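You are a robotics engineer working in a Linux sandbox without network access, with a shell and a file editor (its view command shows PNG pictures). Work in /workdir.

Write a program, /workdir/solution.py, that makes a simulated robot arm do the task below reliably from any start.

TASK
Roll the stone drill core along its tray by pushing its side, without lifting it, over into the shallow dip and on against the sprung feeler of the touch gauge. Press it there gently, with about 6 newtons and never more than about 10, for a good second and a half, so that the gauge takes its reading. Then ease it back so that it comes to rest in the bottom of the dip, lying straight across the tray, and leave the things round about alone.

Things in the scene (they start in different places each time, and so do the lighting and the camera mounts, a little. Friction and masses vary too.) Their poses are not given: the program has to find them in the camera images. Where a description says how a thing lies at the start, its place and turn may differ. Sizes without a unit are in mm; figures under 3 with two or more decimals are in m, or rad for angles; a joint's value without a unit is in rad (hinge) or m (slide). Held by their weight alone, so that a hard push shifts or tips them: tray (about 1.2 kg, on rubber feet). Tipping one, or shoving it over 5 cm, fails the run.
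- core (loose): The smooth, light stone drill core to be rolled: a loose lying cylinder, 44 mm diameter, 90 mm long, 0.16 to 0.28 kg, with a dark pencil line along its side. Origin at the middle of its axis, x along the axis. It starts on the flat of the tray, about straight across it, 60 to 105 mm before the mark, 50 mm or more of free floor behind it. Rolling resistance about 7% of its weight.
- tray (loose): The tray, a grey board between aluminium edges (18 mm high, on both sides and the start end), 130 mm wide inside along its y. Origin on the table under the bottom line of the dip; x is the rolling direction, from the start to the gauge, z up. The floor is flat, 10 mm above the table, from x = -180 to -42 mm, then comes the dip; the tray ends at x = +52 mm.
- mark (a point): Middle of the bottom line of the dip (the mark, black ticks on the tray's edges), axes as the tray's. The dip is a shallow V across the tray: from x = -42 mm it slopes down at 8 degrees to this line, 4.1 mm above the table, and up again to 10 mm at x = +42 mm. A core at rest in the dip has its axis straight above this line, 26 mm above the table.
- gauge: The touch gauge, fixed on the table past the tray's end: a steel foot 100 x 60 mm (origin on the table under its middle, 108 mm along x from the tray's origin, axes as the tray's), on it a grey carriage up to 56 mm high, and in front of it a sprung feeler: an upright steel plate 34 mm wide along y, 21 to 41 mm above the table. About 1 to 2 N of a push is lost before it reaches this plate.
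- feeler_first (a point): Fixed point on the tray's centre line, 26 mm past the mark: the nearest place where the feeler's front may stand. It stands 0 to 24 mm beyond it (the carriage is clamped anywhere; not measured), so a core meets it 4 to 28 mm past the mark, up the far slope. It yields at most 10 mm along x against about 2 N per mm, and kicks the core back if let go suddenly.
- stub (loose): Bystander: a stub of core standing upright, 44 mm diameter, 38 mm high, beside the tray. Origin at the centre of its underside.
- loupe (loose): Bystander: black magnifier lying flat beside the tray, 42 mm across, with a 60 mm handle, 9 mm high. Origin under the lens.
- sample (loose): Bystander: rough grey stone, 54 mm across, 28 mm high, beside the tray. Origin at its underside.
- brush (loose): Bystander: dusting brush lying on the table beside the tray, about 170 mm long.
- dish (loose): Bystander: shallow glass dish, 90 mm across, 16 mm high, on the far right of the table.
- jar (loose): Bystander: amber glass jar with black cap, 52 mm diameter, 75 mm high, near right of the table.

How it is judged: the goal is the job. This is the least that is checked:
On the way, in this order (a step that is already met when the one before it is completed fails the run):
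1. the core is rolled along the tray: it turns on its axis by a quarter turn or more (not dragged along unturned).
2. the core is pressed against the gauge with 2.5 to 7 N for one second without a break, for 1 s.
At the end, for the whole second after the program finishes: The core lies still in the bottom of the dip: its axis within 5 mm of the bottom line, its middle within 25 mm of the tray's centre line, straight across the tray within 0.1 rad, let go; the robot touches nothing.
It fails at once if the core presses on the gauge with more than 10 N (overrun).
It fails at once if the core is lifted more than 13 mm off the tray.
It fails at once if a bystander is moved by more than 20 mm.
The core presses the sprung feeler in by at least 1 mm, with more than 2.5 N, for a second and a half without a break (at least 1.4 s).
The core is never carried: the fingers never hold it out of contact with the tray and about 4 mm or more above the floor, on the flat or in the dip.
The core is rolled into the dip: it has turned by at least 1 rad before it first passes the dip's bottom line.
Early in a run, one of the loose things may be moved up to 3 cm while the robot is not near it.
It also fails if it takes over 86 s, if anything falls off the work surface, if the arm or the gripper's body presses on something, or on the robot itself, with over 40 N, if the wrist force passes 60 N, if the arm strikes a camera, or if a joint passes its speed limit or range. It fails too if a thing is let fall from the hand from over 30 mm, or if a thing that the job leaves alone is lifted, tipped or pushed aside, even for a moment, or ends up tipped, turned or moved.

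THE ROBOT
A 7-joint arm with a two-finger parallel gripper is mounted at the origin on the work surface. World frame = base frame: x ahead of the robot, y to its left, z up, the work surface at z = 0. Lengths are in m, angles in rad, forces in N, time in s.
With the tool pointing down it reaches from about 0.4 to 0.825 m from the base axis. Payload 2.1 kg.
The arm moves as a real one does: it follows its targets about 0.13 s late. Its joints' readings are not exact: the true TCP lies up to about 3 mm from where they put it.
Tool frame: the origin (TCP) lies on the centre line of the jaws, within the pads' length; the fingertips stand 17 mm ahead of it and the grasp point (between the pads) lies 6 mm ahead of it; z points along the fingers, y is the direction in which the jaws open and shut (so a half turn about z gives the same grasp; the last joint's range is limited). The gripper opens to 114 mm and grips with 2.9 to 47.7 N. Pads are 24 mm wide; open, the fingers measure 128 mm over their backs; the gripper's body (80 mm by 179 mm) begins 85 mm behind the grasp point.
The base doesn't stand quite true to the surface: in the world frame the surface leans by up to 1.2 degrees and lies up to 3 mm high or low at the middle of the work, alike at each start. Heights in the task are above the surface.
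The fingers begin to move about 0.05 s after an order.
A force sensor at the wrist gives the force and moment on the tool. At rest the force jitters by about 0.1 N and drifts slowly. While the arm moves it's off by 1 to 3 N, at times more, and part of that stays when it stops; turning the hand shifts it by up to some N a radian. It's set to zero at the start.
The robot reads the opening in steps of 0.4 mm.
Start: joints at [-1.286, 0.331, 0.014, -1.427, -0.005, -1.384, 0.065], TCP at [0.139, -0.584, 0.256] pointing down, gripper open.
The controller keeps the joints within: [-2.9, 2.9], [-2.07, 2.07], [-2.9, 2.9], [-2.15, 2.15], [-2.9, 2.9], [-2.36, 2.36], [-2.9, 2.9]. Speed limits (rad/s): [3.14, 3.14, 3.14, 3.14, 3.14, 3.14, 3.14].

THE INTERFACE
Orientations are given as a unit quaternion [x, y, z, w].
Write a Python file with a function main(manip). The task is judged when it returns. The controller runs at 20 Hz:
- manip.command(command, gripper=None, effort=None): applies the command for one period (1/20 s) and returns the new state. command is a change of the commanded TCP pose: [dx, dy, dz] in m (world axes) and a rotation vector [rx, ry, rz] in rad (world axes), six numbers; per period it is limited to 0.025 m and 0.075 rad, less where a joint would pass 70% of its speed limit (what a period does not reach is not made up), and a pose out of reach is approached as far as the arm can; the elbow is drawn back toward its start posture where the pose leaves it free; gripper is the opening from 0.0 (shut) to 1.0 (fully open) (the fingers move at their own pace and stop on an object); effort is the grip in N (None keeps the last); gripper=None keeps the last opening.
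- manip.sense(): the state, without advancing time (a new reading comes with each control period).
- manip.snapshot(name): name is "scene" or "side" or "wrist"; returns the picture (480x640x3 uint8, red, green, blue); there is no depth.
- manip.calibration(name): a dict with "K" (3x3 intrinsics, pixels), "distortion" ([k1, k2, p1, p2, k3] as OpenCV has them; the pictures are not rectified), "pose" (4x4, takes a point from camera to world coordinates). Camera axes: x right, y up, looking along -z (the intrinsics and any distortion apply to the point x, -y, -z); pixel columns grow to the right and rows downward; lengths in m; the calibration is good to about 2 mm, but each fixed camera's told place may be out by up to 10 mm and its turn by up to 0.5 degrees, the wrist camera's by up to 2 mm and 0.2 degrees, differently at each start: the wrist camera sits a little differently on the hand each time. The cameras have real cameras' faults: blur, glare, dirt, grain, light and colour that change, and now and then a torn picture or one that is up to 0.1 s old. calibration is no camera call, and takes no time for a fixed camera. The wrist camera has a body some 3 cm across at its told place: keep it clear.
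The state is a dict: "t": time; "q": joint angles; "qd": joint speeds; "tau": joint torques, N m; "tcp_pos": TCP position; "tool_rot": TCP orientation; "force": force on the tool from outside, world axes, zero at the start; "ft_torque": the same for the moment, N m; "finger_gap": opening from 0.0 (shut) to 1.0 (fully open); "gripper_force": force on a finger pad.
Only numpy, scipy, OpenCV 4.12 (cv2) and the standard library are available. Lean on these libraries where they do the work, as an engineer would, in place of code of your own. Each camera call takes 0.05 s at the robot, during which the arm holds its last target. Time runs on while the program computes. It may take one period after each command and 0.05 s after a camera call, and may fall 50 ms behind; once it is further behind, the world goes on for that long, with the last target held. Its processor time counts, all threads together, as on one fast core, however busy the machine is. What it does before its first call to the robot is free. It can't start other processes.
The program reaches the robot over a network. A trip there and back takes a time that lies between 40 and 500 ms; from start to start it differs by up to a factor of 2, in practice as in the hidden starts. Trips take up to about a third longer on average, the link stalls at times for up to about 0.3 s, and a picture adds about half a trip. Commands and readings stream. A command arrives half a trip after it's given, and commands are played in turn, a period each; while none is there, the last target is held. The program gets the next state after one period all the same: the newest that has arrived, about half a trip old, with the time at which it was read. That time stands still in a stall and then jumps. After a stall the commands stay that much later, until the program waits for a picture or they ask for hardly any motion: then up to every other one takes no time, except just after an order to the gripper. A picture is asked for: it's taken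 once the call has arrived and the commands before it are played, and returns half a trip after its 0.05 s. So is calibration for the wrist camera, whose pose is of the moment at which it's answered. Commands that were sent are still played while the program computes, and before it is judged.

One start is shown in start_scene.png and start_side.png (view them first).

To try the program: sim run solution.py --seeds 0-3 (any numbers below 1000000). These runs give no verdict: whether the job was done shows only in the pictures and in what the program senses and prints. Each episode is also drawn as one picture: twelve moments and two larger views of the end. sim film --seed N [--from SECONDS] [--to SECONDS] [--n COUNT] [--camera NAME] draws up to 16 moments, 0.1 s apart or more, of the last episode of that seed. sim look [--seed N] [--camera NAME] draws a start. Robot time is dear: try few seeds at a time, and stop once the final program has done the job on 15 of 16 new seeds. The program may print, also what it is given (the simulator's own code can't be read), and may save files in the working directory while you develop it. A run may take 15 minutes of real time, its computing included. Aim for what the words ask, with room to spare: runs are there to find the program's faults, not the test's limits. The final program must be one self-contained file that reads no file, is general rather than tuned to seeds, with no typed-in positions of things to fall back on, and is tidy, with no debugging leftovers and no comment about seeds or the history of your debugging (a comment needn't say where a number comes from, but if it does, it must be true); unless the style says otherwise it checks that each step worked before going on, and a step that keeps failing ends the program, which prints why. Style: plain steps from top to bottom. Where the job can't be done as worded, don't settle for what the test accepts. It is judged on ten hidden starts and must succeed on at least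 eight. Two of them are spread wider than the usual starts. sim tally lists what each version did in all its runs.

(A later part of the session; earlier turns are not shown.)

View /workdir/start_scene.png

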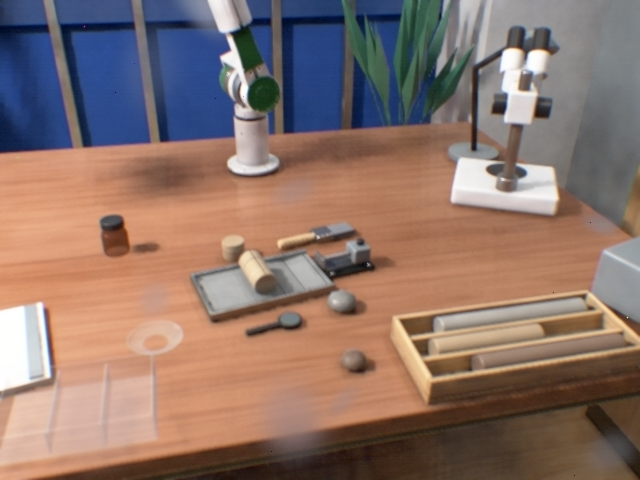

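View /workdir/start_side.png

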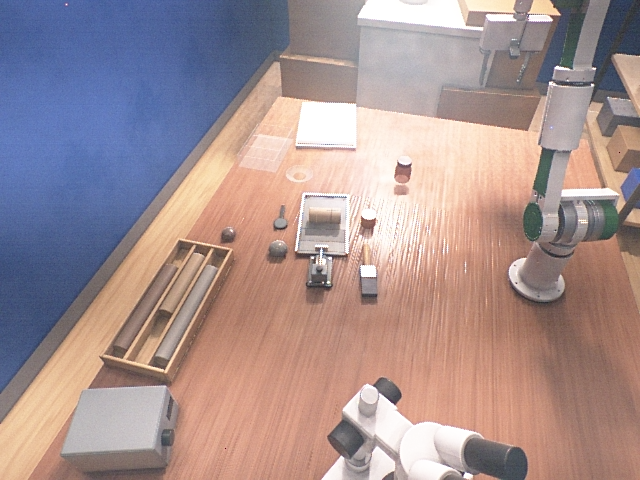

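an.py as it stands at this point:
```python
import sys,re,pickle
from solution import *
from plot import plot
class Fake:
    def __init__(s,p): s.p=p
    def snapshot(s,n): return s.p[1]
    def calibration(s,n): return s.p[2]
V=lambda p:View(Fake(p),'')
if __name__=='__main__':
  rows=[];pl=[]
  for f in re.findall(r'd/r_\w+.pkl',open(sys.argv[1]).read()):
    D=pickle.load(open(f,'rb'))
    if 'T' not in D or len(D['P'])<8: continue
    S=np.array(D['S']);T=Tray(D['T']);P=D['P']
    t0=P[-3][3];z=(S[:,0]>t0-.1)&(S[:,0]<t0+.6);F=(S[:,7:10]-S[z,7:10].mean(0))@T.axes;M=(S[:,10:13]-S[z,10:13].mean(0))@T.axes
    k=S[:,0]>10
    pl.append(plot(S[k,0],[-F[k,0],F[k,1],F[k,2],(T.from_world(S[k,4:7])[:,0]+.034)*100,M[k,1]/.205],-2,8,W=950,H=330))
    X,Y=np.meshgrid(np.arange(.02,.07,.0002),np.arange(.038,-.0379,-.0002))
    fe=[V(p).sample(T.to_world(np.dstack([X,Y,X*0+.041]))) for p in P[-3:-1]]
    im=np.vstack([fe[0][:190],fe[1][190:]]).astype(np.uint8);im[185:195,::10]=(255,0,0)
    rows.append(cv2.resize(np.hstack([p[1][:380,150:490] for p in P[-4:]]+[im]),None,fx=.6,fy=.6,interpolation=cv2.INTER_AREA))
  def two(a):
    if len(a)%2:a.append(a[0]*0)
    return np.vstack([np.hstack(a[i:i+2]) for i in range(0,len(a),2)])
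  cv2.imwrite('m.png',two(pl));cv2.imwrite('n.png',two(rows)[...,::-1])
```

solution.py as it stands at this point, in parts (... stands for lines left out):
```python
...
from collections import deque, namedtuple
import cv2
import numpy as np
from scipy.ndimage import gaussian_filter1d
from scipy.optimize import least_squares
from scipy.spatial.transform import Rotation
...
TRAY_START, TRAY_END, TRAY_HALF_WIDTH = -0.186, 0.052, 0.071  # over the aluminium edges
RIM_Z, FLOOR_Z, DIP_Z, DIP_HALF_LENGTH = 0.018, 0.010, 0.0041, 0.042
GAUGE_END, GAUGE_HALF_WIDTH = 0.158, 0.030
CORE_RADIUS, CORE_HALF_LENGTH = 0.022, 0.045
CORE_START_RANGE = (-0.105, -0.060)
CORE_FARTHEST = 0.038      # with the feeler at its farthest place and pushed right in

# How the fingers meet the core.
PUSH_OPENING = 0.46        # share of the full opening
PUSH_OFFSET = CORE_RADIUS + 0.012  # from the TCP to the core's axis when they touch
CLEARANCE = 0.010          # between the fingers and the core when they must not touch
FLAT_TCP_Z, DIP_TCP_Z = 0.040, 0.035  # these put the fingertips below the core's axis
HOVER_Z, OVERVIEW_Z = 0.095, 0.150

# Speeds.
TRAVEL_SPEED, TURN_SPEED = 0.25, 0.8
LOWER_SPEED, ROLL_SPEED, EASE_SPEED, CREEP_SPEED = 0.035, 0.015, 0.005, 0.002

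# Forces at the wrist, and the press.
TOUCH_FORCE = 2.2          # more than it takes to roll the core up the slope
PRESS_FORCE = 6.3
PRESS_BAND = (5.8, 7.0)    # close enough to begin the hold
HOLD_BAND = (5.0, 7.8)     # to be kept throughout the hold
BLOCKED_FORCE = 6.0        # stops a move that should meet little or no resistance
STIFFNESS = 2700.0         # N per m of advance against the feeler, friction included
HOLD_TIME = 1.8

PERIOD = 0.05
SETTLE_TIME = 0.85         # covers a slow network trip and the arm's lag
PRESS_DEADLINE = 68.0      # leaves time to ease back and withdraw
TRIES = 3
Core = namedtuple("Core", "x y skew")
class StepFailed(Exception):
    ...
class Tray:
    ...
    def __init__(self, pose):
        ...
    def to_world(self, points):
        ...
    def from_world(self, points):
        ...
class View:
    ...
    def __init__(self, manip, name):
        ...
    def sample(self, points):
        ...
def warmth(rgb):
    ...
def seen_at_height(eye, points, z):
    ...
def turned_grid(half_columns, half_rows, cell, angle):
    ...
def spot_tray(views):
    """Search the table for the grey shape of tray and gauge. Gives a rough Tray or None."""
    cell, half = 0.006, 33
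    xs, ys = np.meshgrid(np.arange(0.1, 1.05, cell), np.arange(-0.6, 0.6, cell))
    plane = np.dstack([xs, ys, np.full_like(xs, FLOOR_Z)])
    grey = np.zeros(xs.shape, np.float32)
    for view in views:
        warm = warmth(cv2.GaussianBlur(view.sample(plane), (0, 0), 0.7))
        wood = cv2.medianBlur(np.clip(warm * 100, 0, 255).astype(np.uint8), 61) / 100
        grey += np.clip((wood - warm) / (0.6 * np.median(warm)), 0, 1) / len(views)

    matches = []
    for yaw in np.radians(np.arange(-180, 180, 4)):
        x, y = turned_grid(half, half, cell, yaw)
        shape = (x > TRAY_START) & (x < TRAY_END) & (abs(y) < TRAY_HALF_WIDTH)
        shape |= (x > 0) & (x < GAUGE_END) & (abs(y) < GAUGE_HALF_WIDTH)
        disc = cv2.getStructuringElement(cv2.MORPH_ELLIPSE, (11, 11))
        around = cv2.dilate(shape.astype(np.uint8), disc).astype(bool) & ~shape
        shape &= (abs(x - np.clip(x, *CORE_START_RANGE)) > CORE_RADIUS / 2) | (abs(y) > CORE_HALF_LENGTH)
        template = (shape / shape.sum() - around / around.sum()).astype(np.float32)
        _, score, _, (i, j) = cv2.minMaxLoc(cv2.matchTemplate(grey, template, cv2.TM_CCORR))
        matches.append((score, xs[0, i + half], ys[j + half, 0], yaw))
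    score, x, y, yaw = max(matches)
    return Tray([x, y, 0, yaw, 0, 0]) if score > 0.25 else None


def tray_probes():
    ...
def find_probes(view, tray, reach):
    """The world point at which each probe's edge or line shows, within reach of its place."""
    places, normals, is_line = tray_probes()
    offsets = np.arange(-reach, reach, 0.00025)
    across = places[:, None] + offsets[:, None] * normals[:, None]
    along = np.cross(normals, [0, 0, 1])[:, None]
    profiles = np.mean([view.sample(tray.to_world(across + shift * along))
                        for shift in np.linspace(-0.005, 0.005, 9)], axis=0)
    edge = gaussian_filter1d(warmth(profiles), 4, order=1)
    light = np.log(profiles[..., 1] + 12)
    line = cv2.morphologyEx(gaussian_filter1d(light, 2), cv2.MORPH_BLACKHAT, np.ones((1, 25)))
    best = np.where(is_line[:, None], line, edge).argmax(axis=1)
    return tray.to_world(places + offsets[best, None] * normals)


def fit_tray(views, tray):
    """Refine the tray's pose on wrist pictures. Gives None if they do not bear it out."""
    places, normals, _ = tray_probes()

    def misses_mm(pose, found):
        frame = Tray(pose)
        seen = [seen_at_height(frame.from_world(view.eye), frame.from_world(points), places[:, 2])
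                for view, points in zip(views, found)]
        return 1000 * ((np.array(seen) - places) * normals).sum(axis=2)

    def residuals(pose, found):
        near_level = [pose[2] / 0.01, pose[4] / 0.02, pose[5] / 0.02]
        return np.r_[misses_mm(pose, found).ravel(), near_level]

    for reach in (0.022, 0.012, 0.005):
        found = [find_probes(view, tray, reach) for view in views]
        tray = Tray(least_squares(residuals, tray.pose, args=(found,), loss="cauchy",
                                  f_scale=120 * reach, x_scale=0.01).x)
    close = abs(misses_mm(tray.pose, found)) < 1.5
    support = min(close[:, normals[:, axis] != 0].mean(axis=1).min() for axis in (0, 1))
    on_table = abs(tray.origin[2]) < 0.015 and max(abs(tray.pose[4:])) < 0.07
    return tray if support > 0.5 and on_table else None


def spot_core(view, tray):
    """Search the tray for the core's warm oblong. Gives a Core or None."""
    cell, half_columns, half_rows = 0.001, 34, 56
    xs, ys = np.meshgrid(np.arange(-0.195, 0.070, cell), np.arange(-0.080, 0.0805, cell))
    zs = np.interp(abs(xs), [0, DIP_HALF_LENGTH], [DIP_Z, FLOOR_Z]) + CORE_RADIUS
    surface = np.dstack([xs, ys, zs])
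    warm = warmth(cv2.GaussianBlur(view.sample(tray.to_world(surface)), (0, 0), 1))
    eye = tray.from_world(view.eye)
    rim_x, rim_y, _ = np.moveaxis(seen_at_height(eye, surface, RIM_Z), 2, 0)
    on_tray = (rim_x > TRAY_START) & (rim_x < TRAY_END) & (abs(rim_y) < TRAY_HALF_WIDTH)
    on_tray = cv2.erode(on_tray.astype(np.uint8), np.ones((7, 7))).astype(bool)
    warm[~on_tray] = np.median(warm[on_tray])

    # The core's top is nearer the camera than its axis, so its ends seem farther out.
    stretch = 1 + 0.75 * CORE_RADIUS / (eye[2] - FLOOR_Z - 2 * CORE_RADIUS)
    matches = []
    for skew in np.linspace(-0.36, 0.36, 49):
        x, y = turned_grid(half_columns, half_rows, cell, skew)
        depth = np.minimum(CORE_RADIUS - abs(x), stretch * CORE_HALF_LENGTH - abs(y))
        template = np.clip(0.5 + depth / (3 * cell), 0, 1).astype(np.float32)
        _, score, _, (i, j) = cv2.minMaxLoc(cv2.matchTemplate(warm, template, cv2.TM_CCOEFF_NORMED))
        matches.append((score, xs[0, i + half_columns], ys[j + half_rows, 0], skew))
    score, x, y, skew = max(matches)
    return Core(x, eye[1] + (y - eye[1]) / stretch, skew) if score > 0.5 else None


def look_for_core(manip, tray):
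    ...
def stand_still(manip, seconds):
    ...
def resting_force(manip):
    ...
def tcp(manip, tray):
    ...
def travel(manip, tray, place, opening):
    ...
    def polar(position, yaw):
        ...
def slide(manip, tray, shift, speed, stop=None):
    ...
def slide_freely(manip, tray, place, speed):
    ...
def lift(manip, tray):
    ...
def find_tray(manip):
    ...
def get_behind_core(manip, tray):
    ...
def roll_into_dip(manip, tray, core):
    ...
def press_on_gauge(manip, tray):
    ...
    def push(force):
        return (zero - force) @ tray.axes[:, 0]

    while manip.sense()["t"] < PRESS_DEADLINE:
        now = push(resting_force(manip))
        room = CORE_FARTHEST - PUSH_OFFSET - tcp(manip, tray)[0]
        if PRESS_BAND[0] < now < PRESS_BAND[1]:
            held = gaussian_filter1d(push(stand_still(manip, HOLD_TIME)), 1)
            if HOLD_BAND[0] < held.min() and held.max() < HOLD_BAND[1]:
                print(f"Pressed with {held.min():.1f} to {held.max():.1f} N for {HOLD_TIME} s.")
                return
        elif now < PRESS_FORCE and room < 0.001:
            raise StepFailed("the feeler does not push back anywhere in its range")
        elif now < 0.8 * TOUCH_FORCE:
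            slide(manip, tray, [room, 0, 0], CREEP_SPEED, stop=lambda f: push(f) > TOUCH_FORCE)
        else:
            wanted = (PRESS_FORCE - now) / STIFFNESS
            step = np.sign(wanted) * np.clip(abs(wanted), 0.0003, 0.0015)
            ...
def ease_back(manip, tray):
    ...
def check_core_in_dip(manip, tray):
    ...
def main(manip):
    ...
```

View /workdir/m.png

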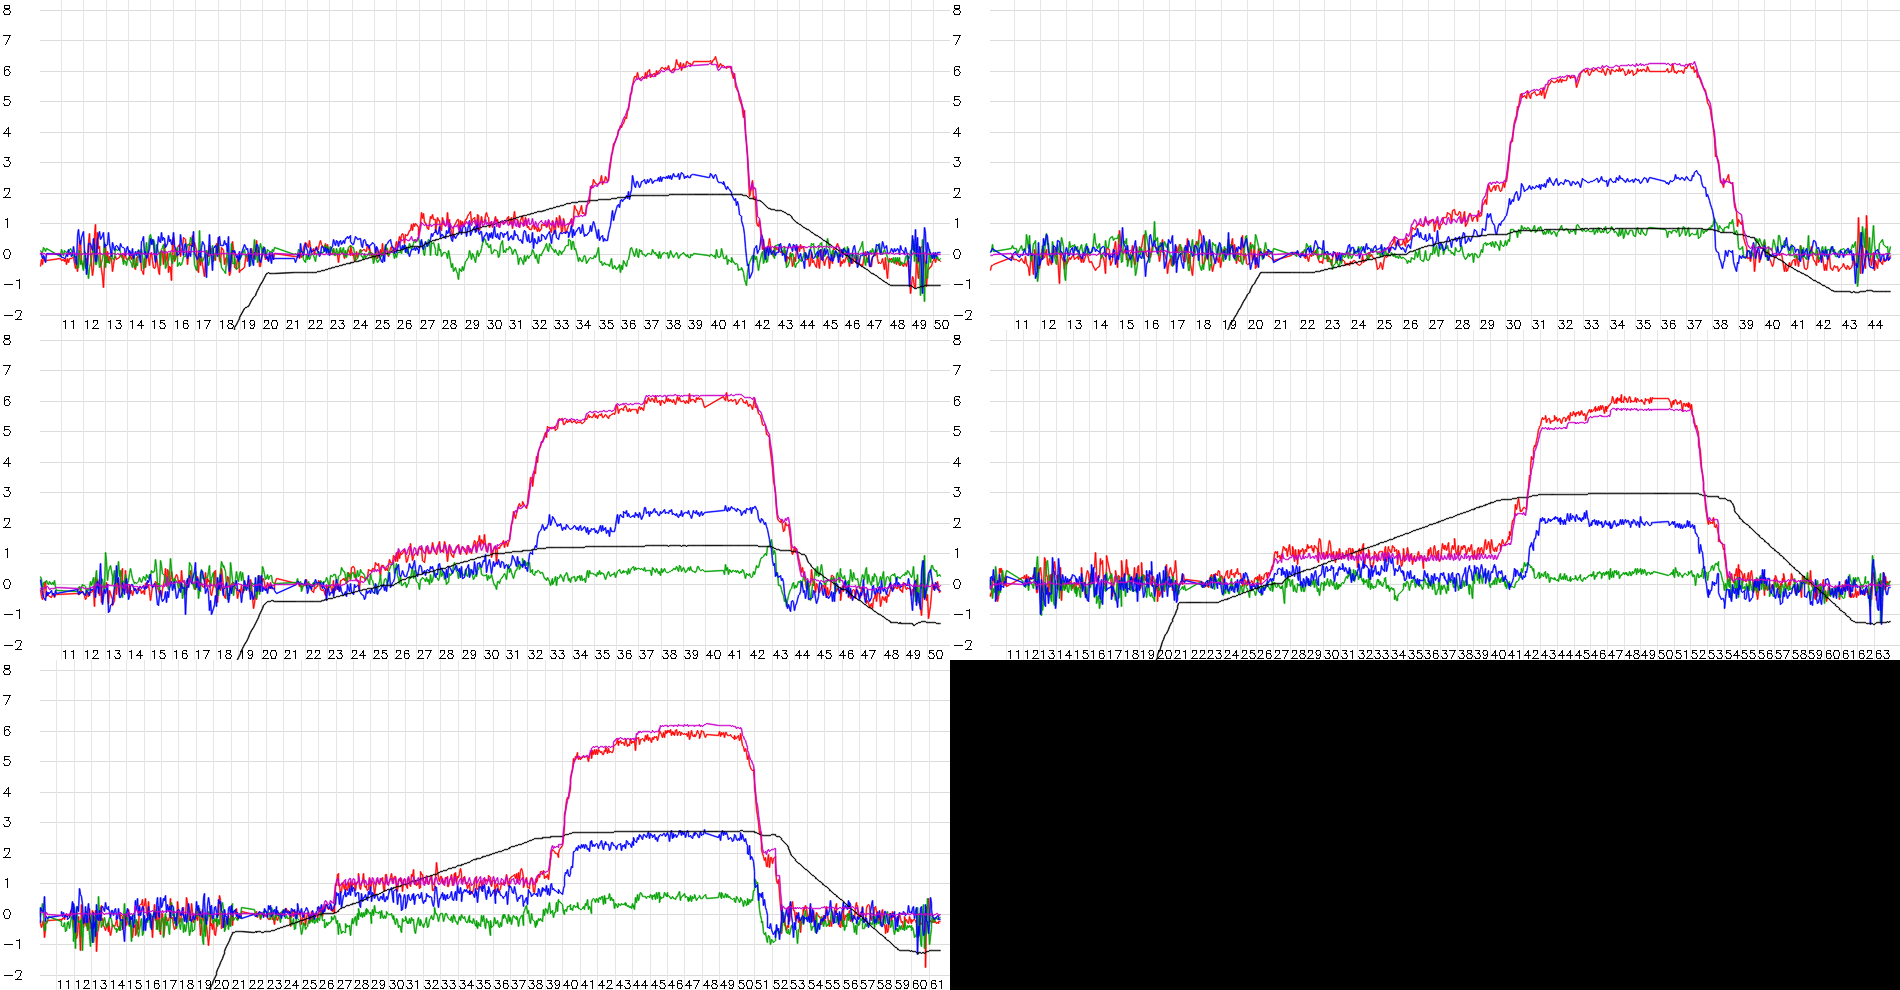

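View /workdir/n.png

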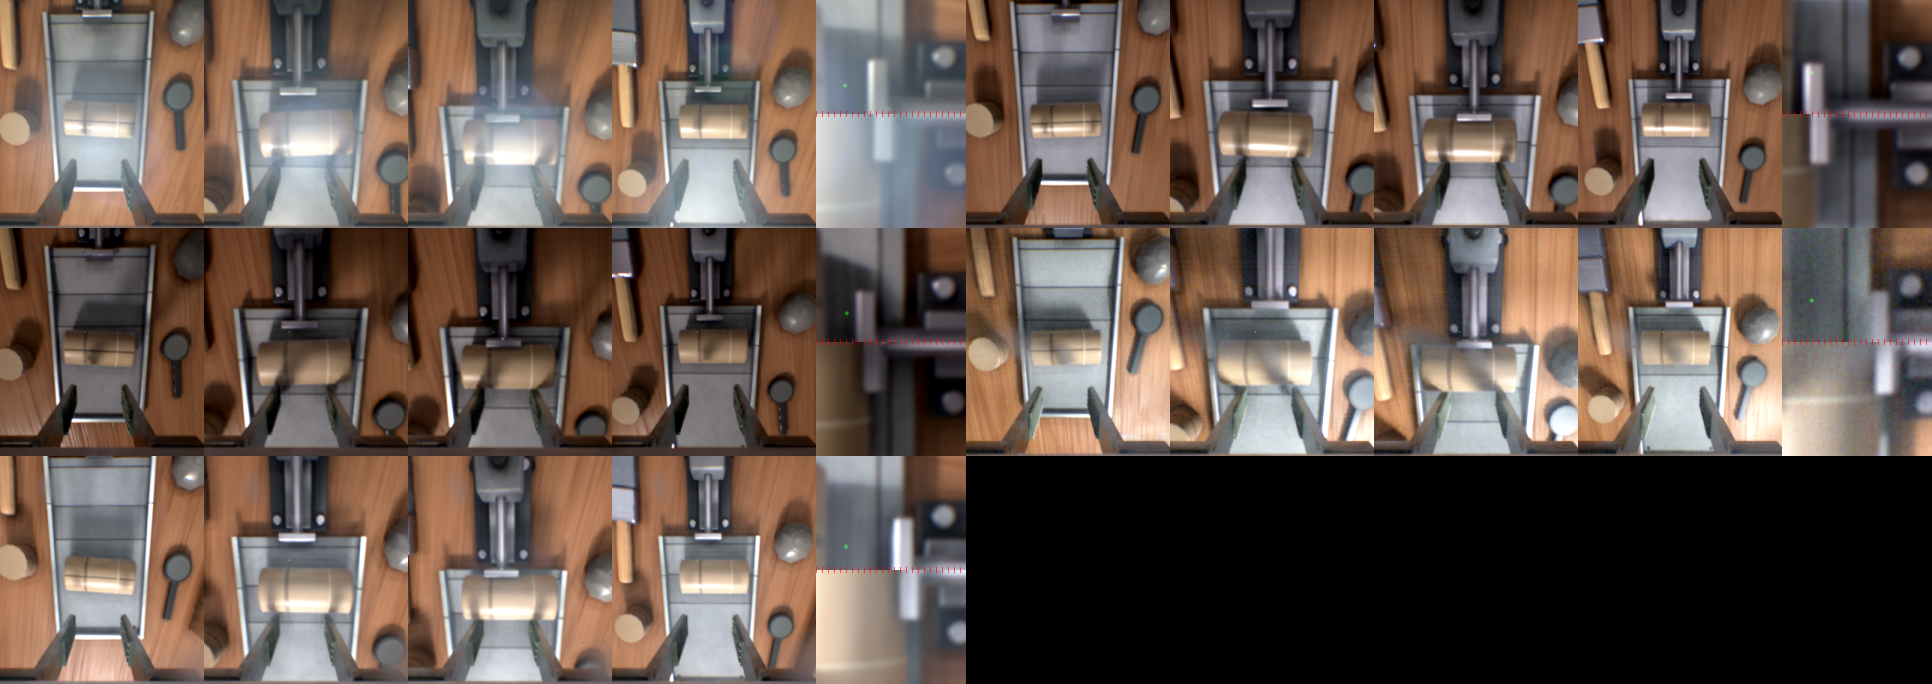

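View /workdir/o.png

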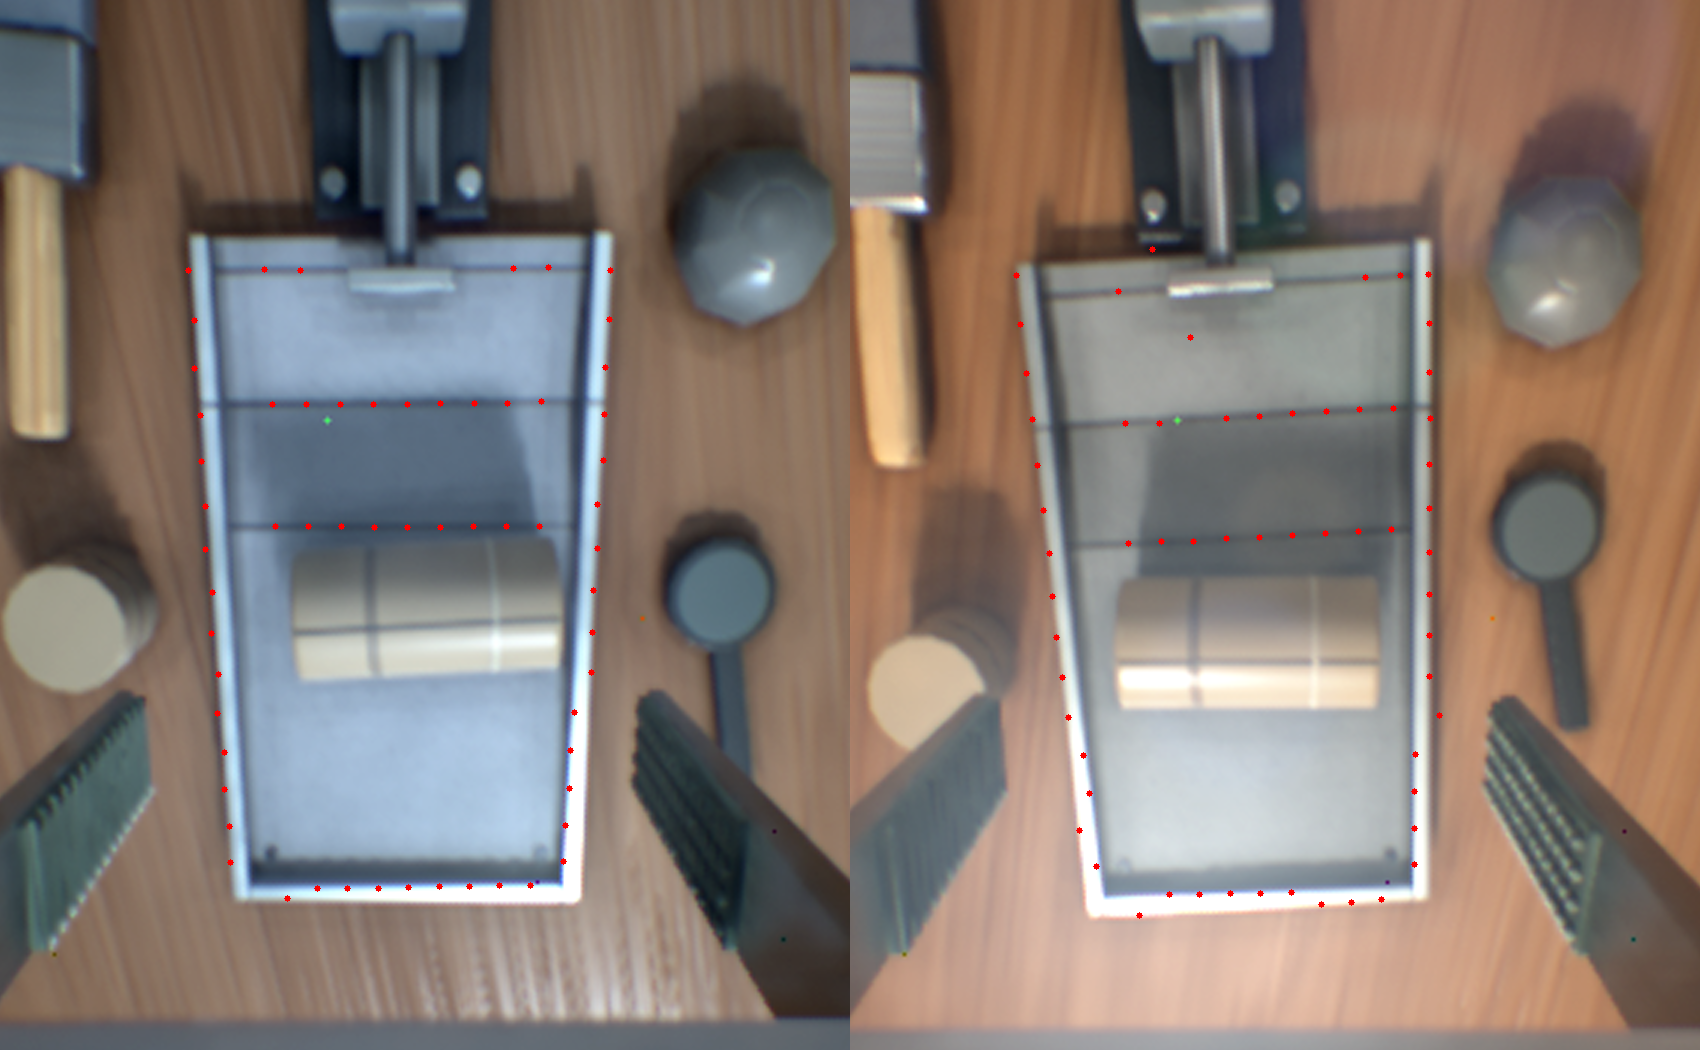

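```bash
cd /workdir; python3 - <<'E'
s=open('solution.py').read()
def rep(a,b):
    global s
    assert s.count(a)==1,a
    s=s.replace(a,b)
rep("""    edge = gaussian_filter1d(warmth(profiles), 4, order=1)
""","""    # Bluish counts as neutral, or the inner side of a glaring rim would pass for the outline.
    edge = gaussian_filter1d(np.maximum(warmth(profiles), 0), 4, order=1)
""")
rep("""        near_level = [pose[2] / 0.01, pose[4] / 0.02, pose[5] / 0.02]
        return np.r_[misses_mm(pose, found).ravel(), near_level]
""","""        return misses_mm(pose, found).ravel()
""")
rep("""    def residuals(pose, found):
        return misses_mm(pose, found).ravel()

""","""    limits = np.array([np.inf, np.inf, MAX_TABLE_HEIGHT, np.inf, MAX_TABLE_LEAN, MAX_TABLE_LEAN])
""")
rep("""        tray = Tray(least_squares(residuals, tray.pose, args=(found,), loss="cauchy",
                                  f_scale=120 * reach, x_scale=0.01).x)
""","""        fit = least_squares(lambda pose: misses_mm(pose, found).ravel(), tray.pose, x_scale=0.01,
                            bounds=(-limits, limits), loss="cauchy", f_scale=120 * reach)
        tray = Tray(fit.x)
""")
rep("""    on_table = abs(tray.origin[2]) < 0.015 and max(abs(tray.pose[4:])) < 0.07
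    return tray if support > 0.5 and on_table else None""","""    return tray if support > 0.5 and abs(tray.origin[2]) < 0.9 * MAX_TABLE_HEIGHT else None""")
rep("""
# How the fingers""","""MAX_TABLE_HEIGHT, MAX_TABLE_LEAN = 0.015, 0.022  # as measured in the world frame

# How the fingers""")
rep("  # as measured in the world frame","  # how far off true the surface may seem")
rep("PRESS_BAND = (5.8, 7.0)","PRESS_BAND = (5.6, 7.0)")
rep("HOLD_BAND = (5.0, 7.8)","HOLD_BAND = (4.8, 7.8)")
rep("0.0003, 0.0015","0.0005, 0.0015")
rep("""        shape &= (abs(x - np.clip(x, *CORE_START_RANGE)) > CORE_RADIUS / 2) | (abs(y) > CORE_HALF_LENGTH)
""","""        from_core = abs(x - np.clip(x, *CORE_START_RANGE))
        shape &= (from_core > CORE_RADIUS / 2) | (abs(y) > CORE_HALF_LENGTH)
""")
open('solution.py','w').write(s)
E
cat > t4.py <<'E'
from an import *
import glob,time,solution
src=open('solution.py').read().replace("    return tray if support","    SUP.append(support)\n    return tray if support").replace("    return Core(x,","    SC.append(score)\n    return Core(x,").replace("    return Tray([x, y, 0","    ST.append(score)\n    return Tray([x, y, 0")
exec(src)
np.set_printoptions(precision=1,suppress=True,linewidth=200);rng=np.random.default_rng(0)
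for f in sorted(glob.glob('d/[ar]_*')):
    D=pickle.load(open(f,'rb'));SUP=[];SC=[];ST=[]
    W=[V(p) for p in D['P']] if 'P' in D else [V((0,)+D[k]) for k in ['scene','side','w0','w1']]
    w=[v for v in W if v.eye[2]<.5];T0=spot_tray(W[:2]);out=[];t=time.time()
    for i in range(10):
        T=Tray(T0.pose+(i>0)*rng.uniform(-1,1,6)*[.008,.008,0,.04,0,0]);T=fit_tray(w[:1],T);T=T and fit_tray(w[:2],T)
        if T: out.append(T.pose)
    t=time.time()-t
    [spot_core(v,Tray(out[0])) for v in w]
    print(f[2:9],len(out),np.mean(out,0)[2:]*1e3,np.ptp(out,axis=0)*1e3,'sup %.2f core %.2f spot %.2f t %.2f'%(min(SUP[:2]),min(SC),ST[0],t/10))
E
python3 t4.py
```

```text
a_0.452 10 [  -0.7 1795.4   -5.7   -2.6] [0.  0.  0.1 0.3 0.7 4.1] sup 0.83 core 0.76 spot 0.55 t 0.11
a_0.554 10 [   3.9 1875.6  -21.6  -15.4] [0.  0.  0.  0.2 0.4 1.7] sup 0.93 core 0.94 spot 0.75 t 0.08
a_0.650 10 [   0.9 1303.6  -10.3  -22. ] [0.  0.  0.1 0.4 0.8 0. ] sup 0.93 core 0.86 spot 0.54 t 0.08
r_036cc 10 [   3.7 1632.4  -13.4  -10.2] [0.  0.  0.1 0.1 0.8 1.3] sup 1.00 core 0.85 spot 0.66 t 0.09
r_5b3fa 10 [   2.7 1401.3  -22.   -13.8] [0.  0.  0.1 0.2 0.  0.9] sup 1.00 core 0.87 spot 0.66 t 0.11
r_6044d 10 [   6.1 1398.4  -22.   -14.4] [0.  0.  0.1 0.1 0.  2.2] sup 0.93 core 0.93 spot 0.50 t 0.09
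r_ab5f2 10 [  -0.3 1796.3   -7.2    5.4] [0.  0.  0.1 0.2 0.6 1.4] sup 0.90 core 0.71 spot 0.55 t 0.09
r_bc464 10 [   5.7 1767.5   -6.5  -12.9] [0.  0.  0.1 0.3 0.7 4.5] sup 1.00 core 0.69 spot 0.70 t 0.09
r_d7742 10 [   2.5 1497.1  -12.9  -16.1] [0.  0.  0.1 0.3 0.8 1.2] sup 0.94 core 0.67 spot 0.61 t 0.09
```

```bash
cd /workdir; cat > t5.py <<'E'
from an import *
import glob
base=open('solution.py').read().replace("    return Core(x,","    SC.append((score,warm))\n    return Core(x,")
alt=base.replace("    warm[~on_tray] = np.median(warm[on_tray])\n","    warm = np.maximum(warm - np.median(warm[on_tray]), 0) * on_tray\n")
np.set_printoptions(precision=2,suppress=True,linewidth=200);R=[]
for f in sorted(glob.glob('d/r_*')):
    D=pickle.load(open(f,'rb'))
    if 'T' not in D: continue
    for s in (base,alt):
        exec(s);SC=[];c=[spot_core(V(p),Tray(D['T'])) for p in D['P'][2:]];print(np.array([a[0] for a in SC]),np.array(c)[:,0]*1e3,np.array(c)[:,2])
    R.append(np.hstack([a[1]*500 for a in SC]))
cv2.imwrite('m.png',np.vstack(R).clip(0,255).astype('uint8'))
E
python3 t5.py
```

View /workdir/m.png

```text
[0.92 0.93 0.92 0.93 0.9  0.85 0.9 ] [-87. -87. -87. -86.  -1.   7.   0.] [ 0.04  0.03  0.03  0.04 -0.03  0.    0.  ]
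[0.92 0.93 0.92 0.93 0.86 0.76 0.9 ] [-87. -87. -87. -86.  -1.   7.   0.] [ 0.04  0.03  0.03  0.04 -0.03  0.    0.  ]
[0.95 0.96 0.96 0.94 0.93 0.87 0.94] [-69. -70. -69. -69.   0.  13.   0.] [-0.04 -0.03 -0.03 -0.04  0.03  0.    0.  ]
[0.95 0.96 0.96 0.94 0.88 0.75 0.95] [-69. -70. -69. -69.   0.  14.   0.] [-0.04 -0.03 -0.03 -0.04  0.03  0.    0.  ]
[0.85 0.88 0.87 0.88 0.79 0.71 0.93] [ -75.  -76.  -76.  -75.   -1. -141.    0.] [-0.06 -0.04 -0.04 -0.04  0.03  0.    0.  ]
[0.85 0.86 0.85 0.87 0.66 0.71 0.94] [ -75.  -76.  -76.  -75. -144. -141.    0.] [-0.06 -0.04 -0.04 -0.04  0.    0.    0.  ]
[0.92 0.92 0.92 0.93 0.92 0.69 0.92] [-89. -89. -89. -88.  -1.  23.   0.] [-0.08 -0.06 -0.06 -0.06 -0.02  0.02  0.  ]
[0.93 0.92 0.92 0.93 0.88 0.66 0.92] [-89. -89. -89. -88.  -1.  25.   0.] [-0.08 -0.06 -0.06 -0.06 -0.02  0.02  0.  ]
[0.9  0.93 0.93 0.93 0.87 0.67 0.94] [ -79.  -79.  -78.  -77.   -2. -140.    0.] [0.02 0.03 0.04 0.02 0.03 0.   0.  ]
[0.9  0.94 0.94 0.93 0.8  0.67 0.94] [ -79.  -79.  -78.  -77.   -2. -140.    0.] [0.02 0.03 0.04 0.02 0.03 0.   0.  ]
```

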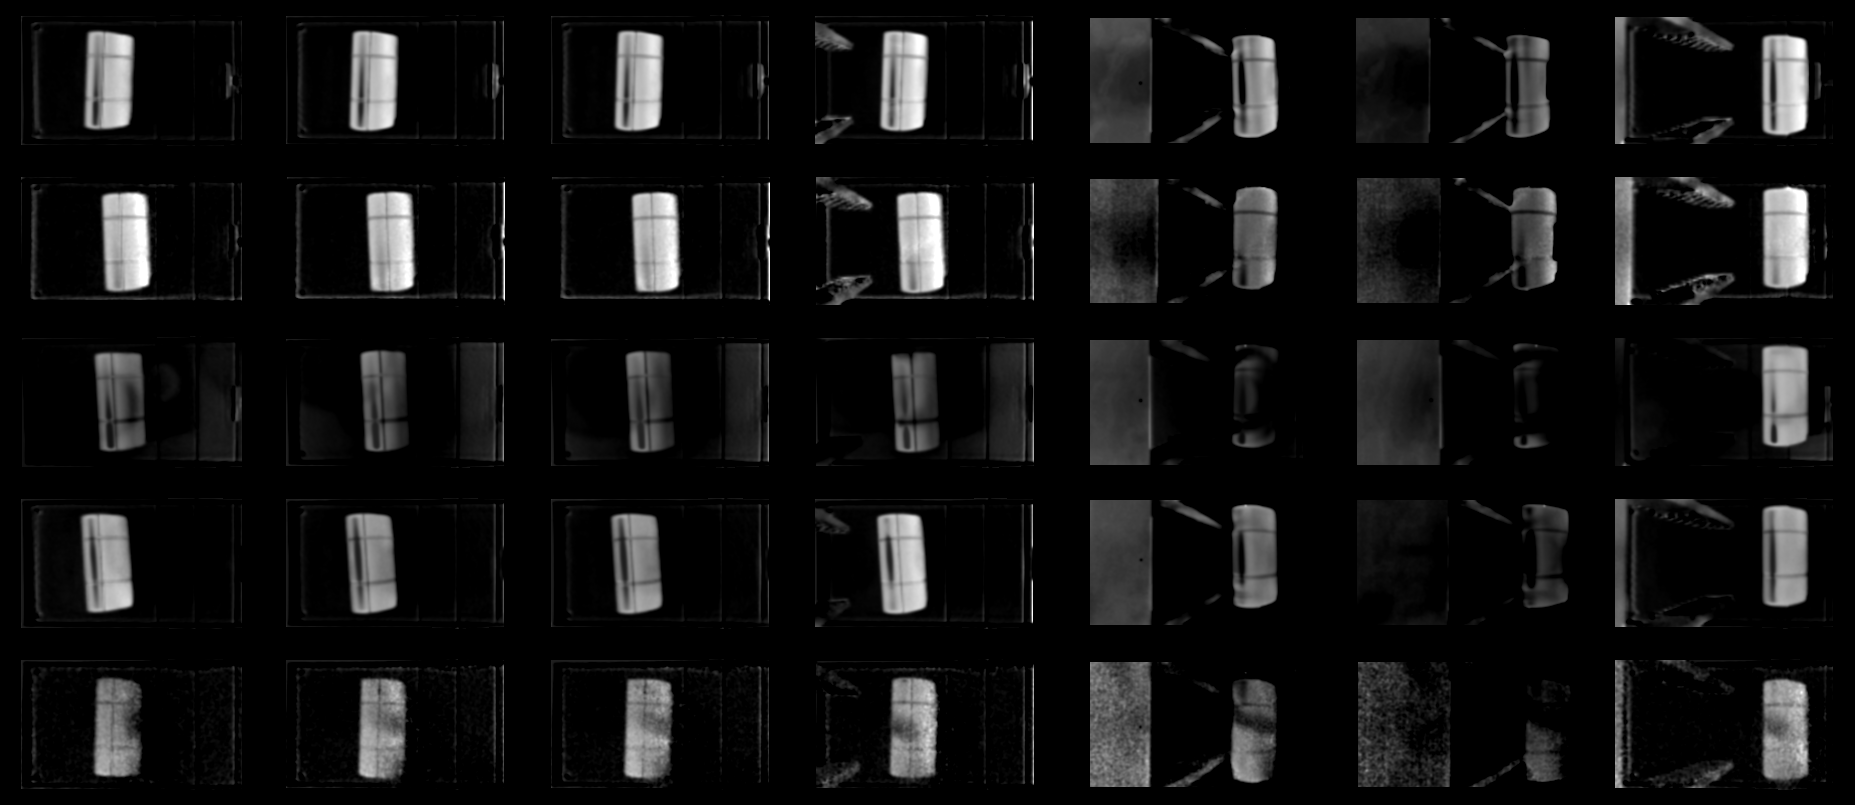

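```bash
cd /workdir; python3 - <<'E'
s=open('solution.py').read()
def rep(a,b):
    global s
    assert s.count(a)==1,a
    s=s.replace(a,b)
rep("""    eye = tray.from_world(view.eye)
    rim_x""","    rim_x")
rep("""    xs, ys = np.meshgrid(np.arange(-0.195, 0.070, cell),""","""    eye = tray.from_world(view.eye)
    first_x = max(TRAY_START - 0.01, eye[0] - REAR_SIGHT * (eye[2] - FLOOR_Z - CORE_RADIUS))
    xs, ys = np.meshgrid(np.arange(first_x, 0.070, cell),""")
rep("""HOVER_Z, OVERVIEW_Z = 0.095, 0.150
""","""HOVER_Z, OVERVIEW_Z = 0.095, 0.150
REAR_SIGHT = 0.75          # m back per m down that the wrist camera sees past the gripper's body
""")
open('solution.py','w').write(s)
E
sed -i 's/(base,alt)/(base,)/; /R.append/d; /imwrite/d' t5.py; python3 t5.py
cat solution.py rec.txt > dev.py; sim run dev.py --seeds 7,20-24 | grep -v drawn| tee o.txt; python3 an.py o.txt
```

View /workdir/m.png

View /workdir/n.png

```text
[0.92 0.93 0.92 0.93 0.9  0.86 0.9 ] [-87.   -87.   -87.   -86.    -0.91   6.66  -0.05] [ 0.04  0.03  0.03  0.04 -0.03  0.    0.  ]
[0.95 0.96 0.96 0.94 0.93 0.86 0.94] [-69.   -70.   -69.   -69.    -0.74  12.65   0.3 ] [-0.04 -0.03 -0.03 -0.04  0.03  0.    0.  ]
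[0.85 0.88 0.87 0.88 0.79 0.67 0.94] [-75.   -76.   -76.   -75.    -0.71  14.21  -0.34] [-0.06 -0.04 -0.04 -0.04  0.03  0.    0.  ]
[0.92 0.92 0.92 0.93 0.92 0.82 0.92] [-89.   -89.   -89.   -88.    -0.32  24.1   -0.8 ] [-0.08 -0.06 -0.06 -0.06 -0.02  0.02  0.  ]
[0.9  0.93 0.93 0.93 0.87 0.8  0.94] [-79.   -79.   -78.   -77.    -1.45  26.74  -0.2 ] [0.02 0.03 0.04 0.02 0.03 0.02 0.  ]
seed 7: ran (51.49 s, 0.23 s of it while the program computed)
  peaks (forces smoothed over 0.04 s; joint_speed as a share of its limit): {'wrist_N': 6.05, 'joint_speed': 0.17}
  printed:
    spot [0.58, 0.144, 0.0, 1.396, 0.0, 0.0]
    fit [0.5781, 0.1432, 0.0064, 1.3983, -0.022, -0.0147]
    fit [0.5781, 0.1429, 0.0057, 1.3984, -0.0202, -0.0099]
    core 7.9 [-0.066, -0.0077, 0.045]
    core 11.7 [-0.066, -0.0083, 0.045]
    core 21.7 [0.0001, -0.0036, -0.03]
    Pressed with 5.5 to 5.7 N for 1.8 s.
    core 49.0 [-0.0001, -0.0025, 0.0]
    The core rests -0 mm from the mark, -3 mm from the centre line, +0.00 rad from straight.
    d/r_6044d9ef.pkl
seed 20: ran (52.52 s, 0.27 s of it while the program computed)
  peaks (forces smoothed over 0.04 s; joint_speed as a share of its limit): {'wrist_N': 6.55, 'joint_speed': 0.19}
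  printed:
    spot [0.478, 0.162, 0.0, 1.606, 0.0, 0.0]
    fit [0.4739, 0.1677, 0.0039, 1.5934, -0.0204, 0.0039]
    fit [0.4741, 0.1677, 0.0034, 1.5944, -0.0172, -0.0054]
    core 7.7 [-0.102, -0.0059, 0.03]
    core 10.6 [-0.102, -0.0054, 0.03]
    core 22.6 [0.0003, -0.0015, -0.015]
    Pressed with 5.7 to 6.0 N for 1.8 s.
    core 50.3 [-0.0001, -0.0023, 0.0]
    The core rests -0 mm from the mark, -2 mm from the centre line, +0.00 rad from straight.
    d/r_025f0e0e.pkl
seed 21: ran (55.23 s, 0.1 s of it while the program computed)
  peaks (forces smoothed over 0.04 s; joint_speed as a share of its limit): {'wrist_N': 6.36, 'joint_speed': 0.18}
  printed:
    spot [0.502, 0.21, 0.0, 1.257, 0.0, 0.0]
    fit [0.5083, 0.2092, 0.004, 1.3034, -0.022, -0.0191]
    fit [0.508, 0.2105, 0.0042, 1.3063, -0.022, 0.0029]
    core 7.8 [-0.061, 0.0008, 0.06]
    core 11.4 [-0.061, -0.0001, 0.06]
    core 20.9 [-0.0003, 0.007, -0.03]
    Pressed with 5.7 to 5.9 N for 1.8 s.
    core 52.7 [0.0015, 0.0092, 0.0]
    The core rests +1 mm from the mark, +9 mm from the centre line, +0.00 rad from straight.
    d/r_0e8ca874.pkl
seed 22: ran (52.38 s, 0.2 s of it while the program computed)
  peaks (forces smoothed over 0.04 s; joint_speed as a share of its limit): {'wrist_N': 6.81, 'joint_speed': 0.2}
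  printed:
    spot [0.43, 0.168, 0.0, 1.676, 0.0, 0.0]
    fit [0.434, 0.1702, 0.0021, 1.6825, -0.022, -0.0145]
    fit [0.4343, 0.1698, 0.0024, 1.6815, -0.0185, -0.022]
    core 8.1 [-0.061, 0.0059, -0.075]
    core 11.2 [-0.061, 0.0055, -0.075]
    core 20.7 [-0.0004, -0.0016, 0.045]
    Pressed with 6.0 to 6.4 N for 1.8 s.
    core 50.2 [0.0002, -0.0024, 0.0]
    The core rests +0 mm from the mark, -2 mm from the centre line, +0.00 rad from straight.
    d/r_479207db.pkl
seed 23: ran (56.47 s, 0.21 s of it while the program computed)
  peaks (forces smoothed over 0.04 s; joint_speed as a share of its limit): {'wrist_N': 6.68, 'joint_speed': 0.17}
  printed:
    spot [0.484, 0.222, 0.0, 1.326, 0.0, 0.0]
    fit [0.4848, 0.2243, 0.0065, 1.3214, -0.0142, -0.02]
    fit [0.4846, 0.2248, 0.007, 1.3219, -0.0159, -0.0118]
    core 7.4 [-0.065, -0.004, 0.03]
    core 10.6 [-0.065, -0.0034, 0.045]
    core 20.2 [0.0015, 0.0012, 0.0]
    Pressed with 5.8 to 6.0 N for 1.8 s.
    core 54.3 [0.0023, 0.0014, 0.0]
    The core rests +2 mm from the mark, +1 mm from the centre line, +0.00 rad from straight.
    d/r_06a9ac82.pkl
seed 24: ran (52.18 s, 0.1 s of it while the program computed)
  peaks (forces smoothed over 0.04 s; joint_speed as a share of its limit): {'wrist_N': 6.61, 'joint_speed': 0.19}
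  printed:
    spot [0.478, 0.156, 0.0, 1.536, 0.0, 0.0]
    fit [0.472, 0.1616, 0.0028, 1.5854, 0.0001, -0.022]
    fit [0.4721, 0.1613, 0.0026, 1.5845, -0.0001, -0.022]
    core 7.6 [-0.077, 0.0069, 0.03]
    core 10.6 [-0.077, 0.0065, 0.03]
    core 20.9 [0.0006, 0.0105, -0.06]
    Pressed with 5.7 to 6.1 N for 1.8 s.
    core 50.0 [0.0036, 0.0119, 0.03]
    The core rests +4 mm from the mark, +12 mm from the centre line, +0.03 rad from straight.
    d/r_8cad97f2.pkl
6 run
```

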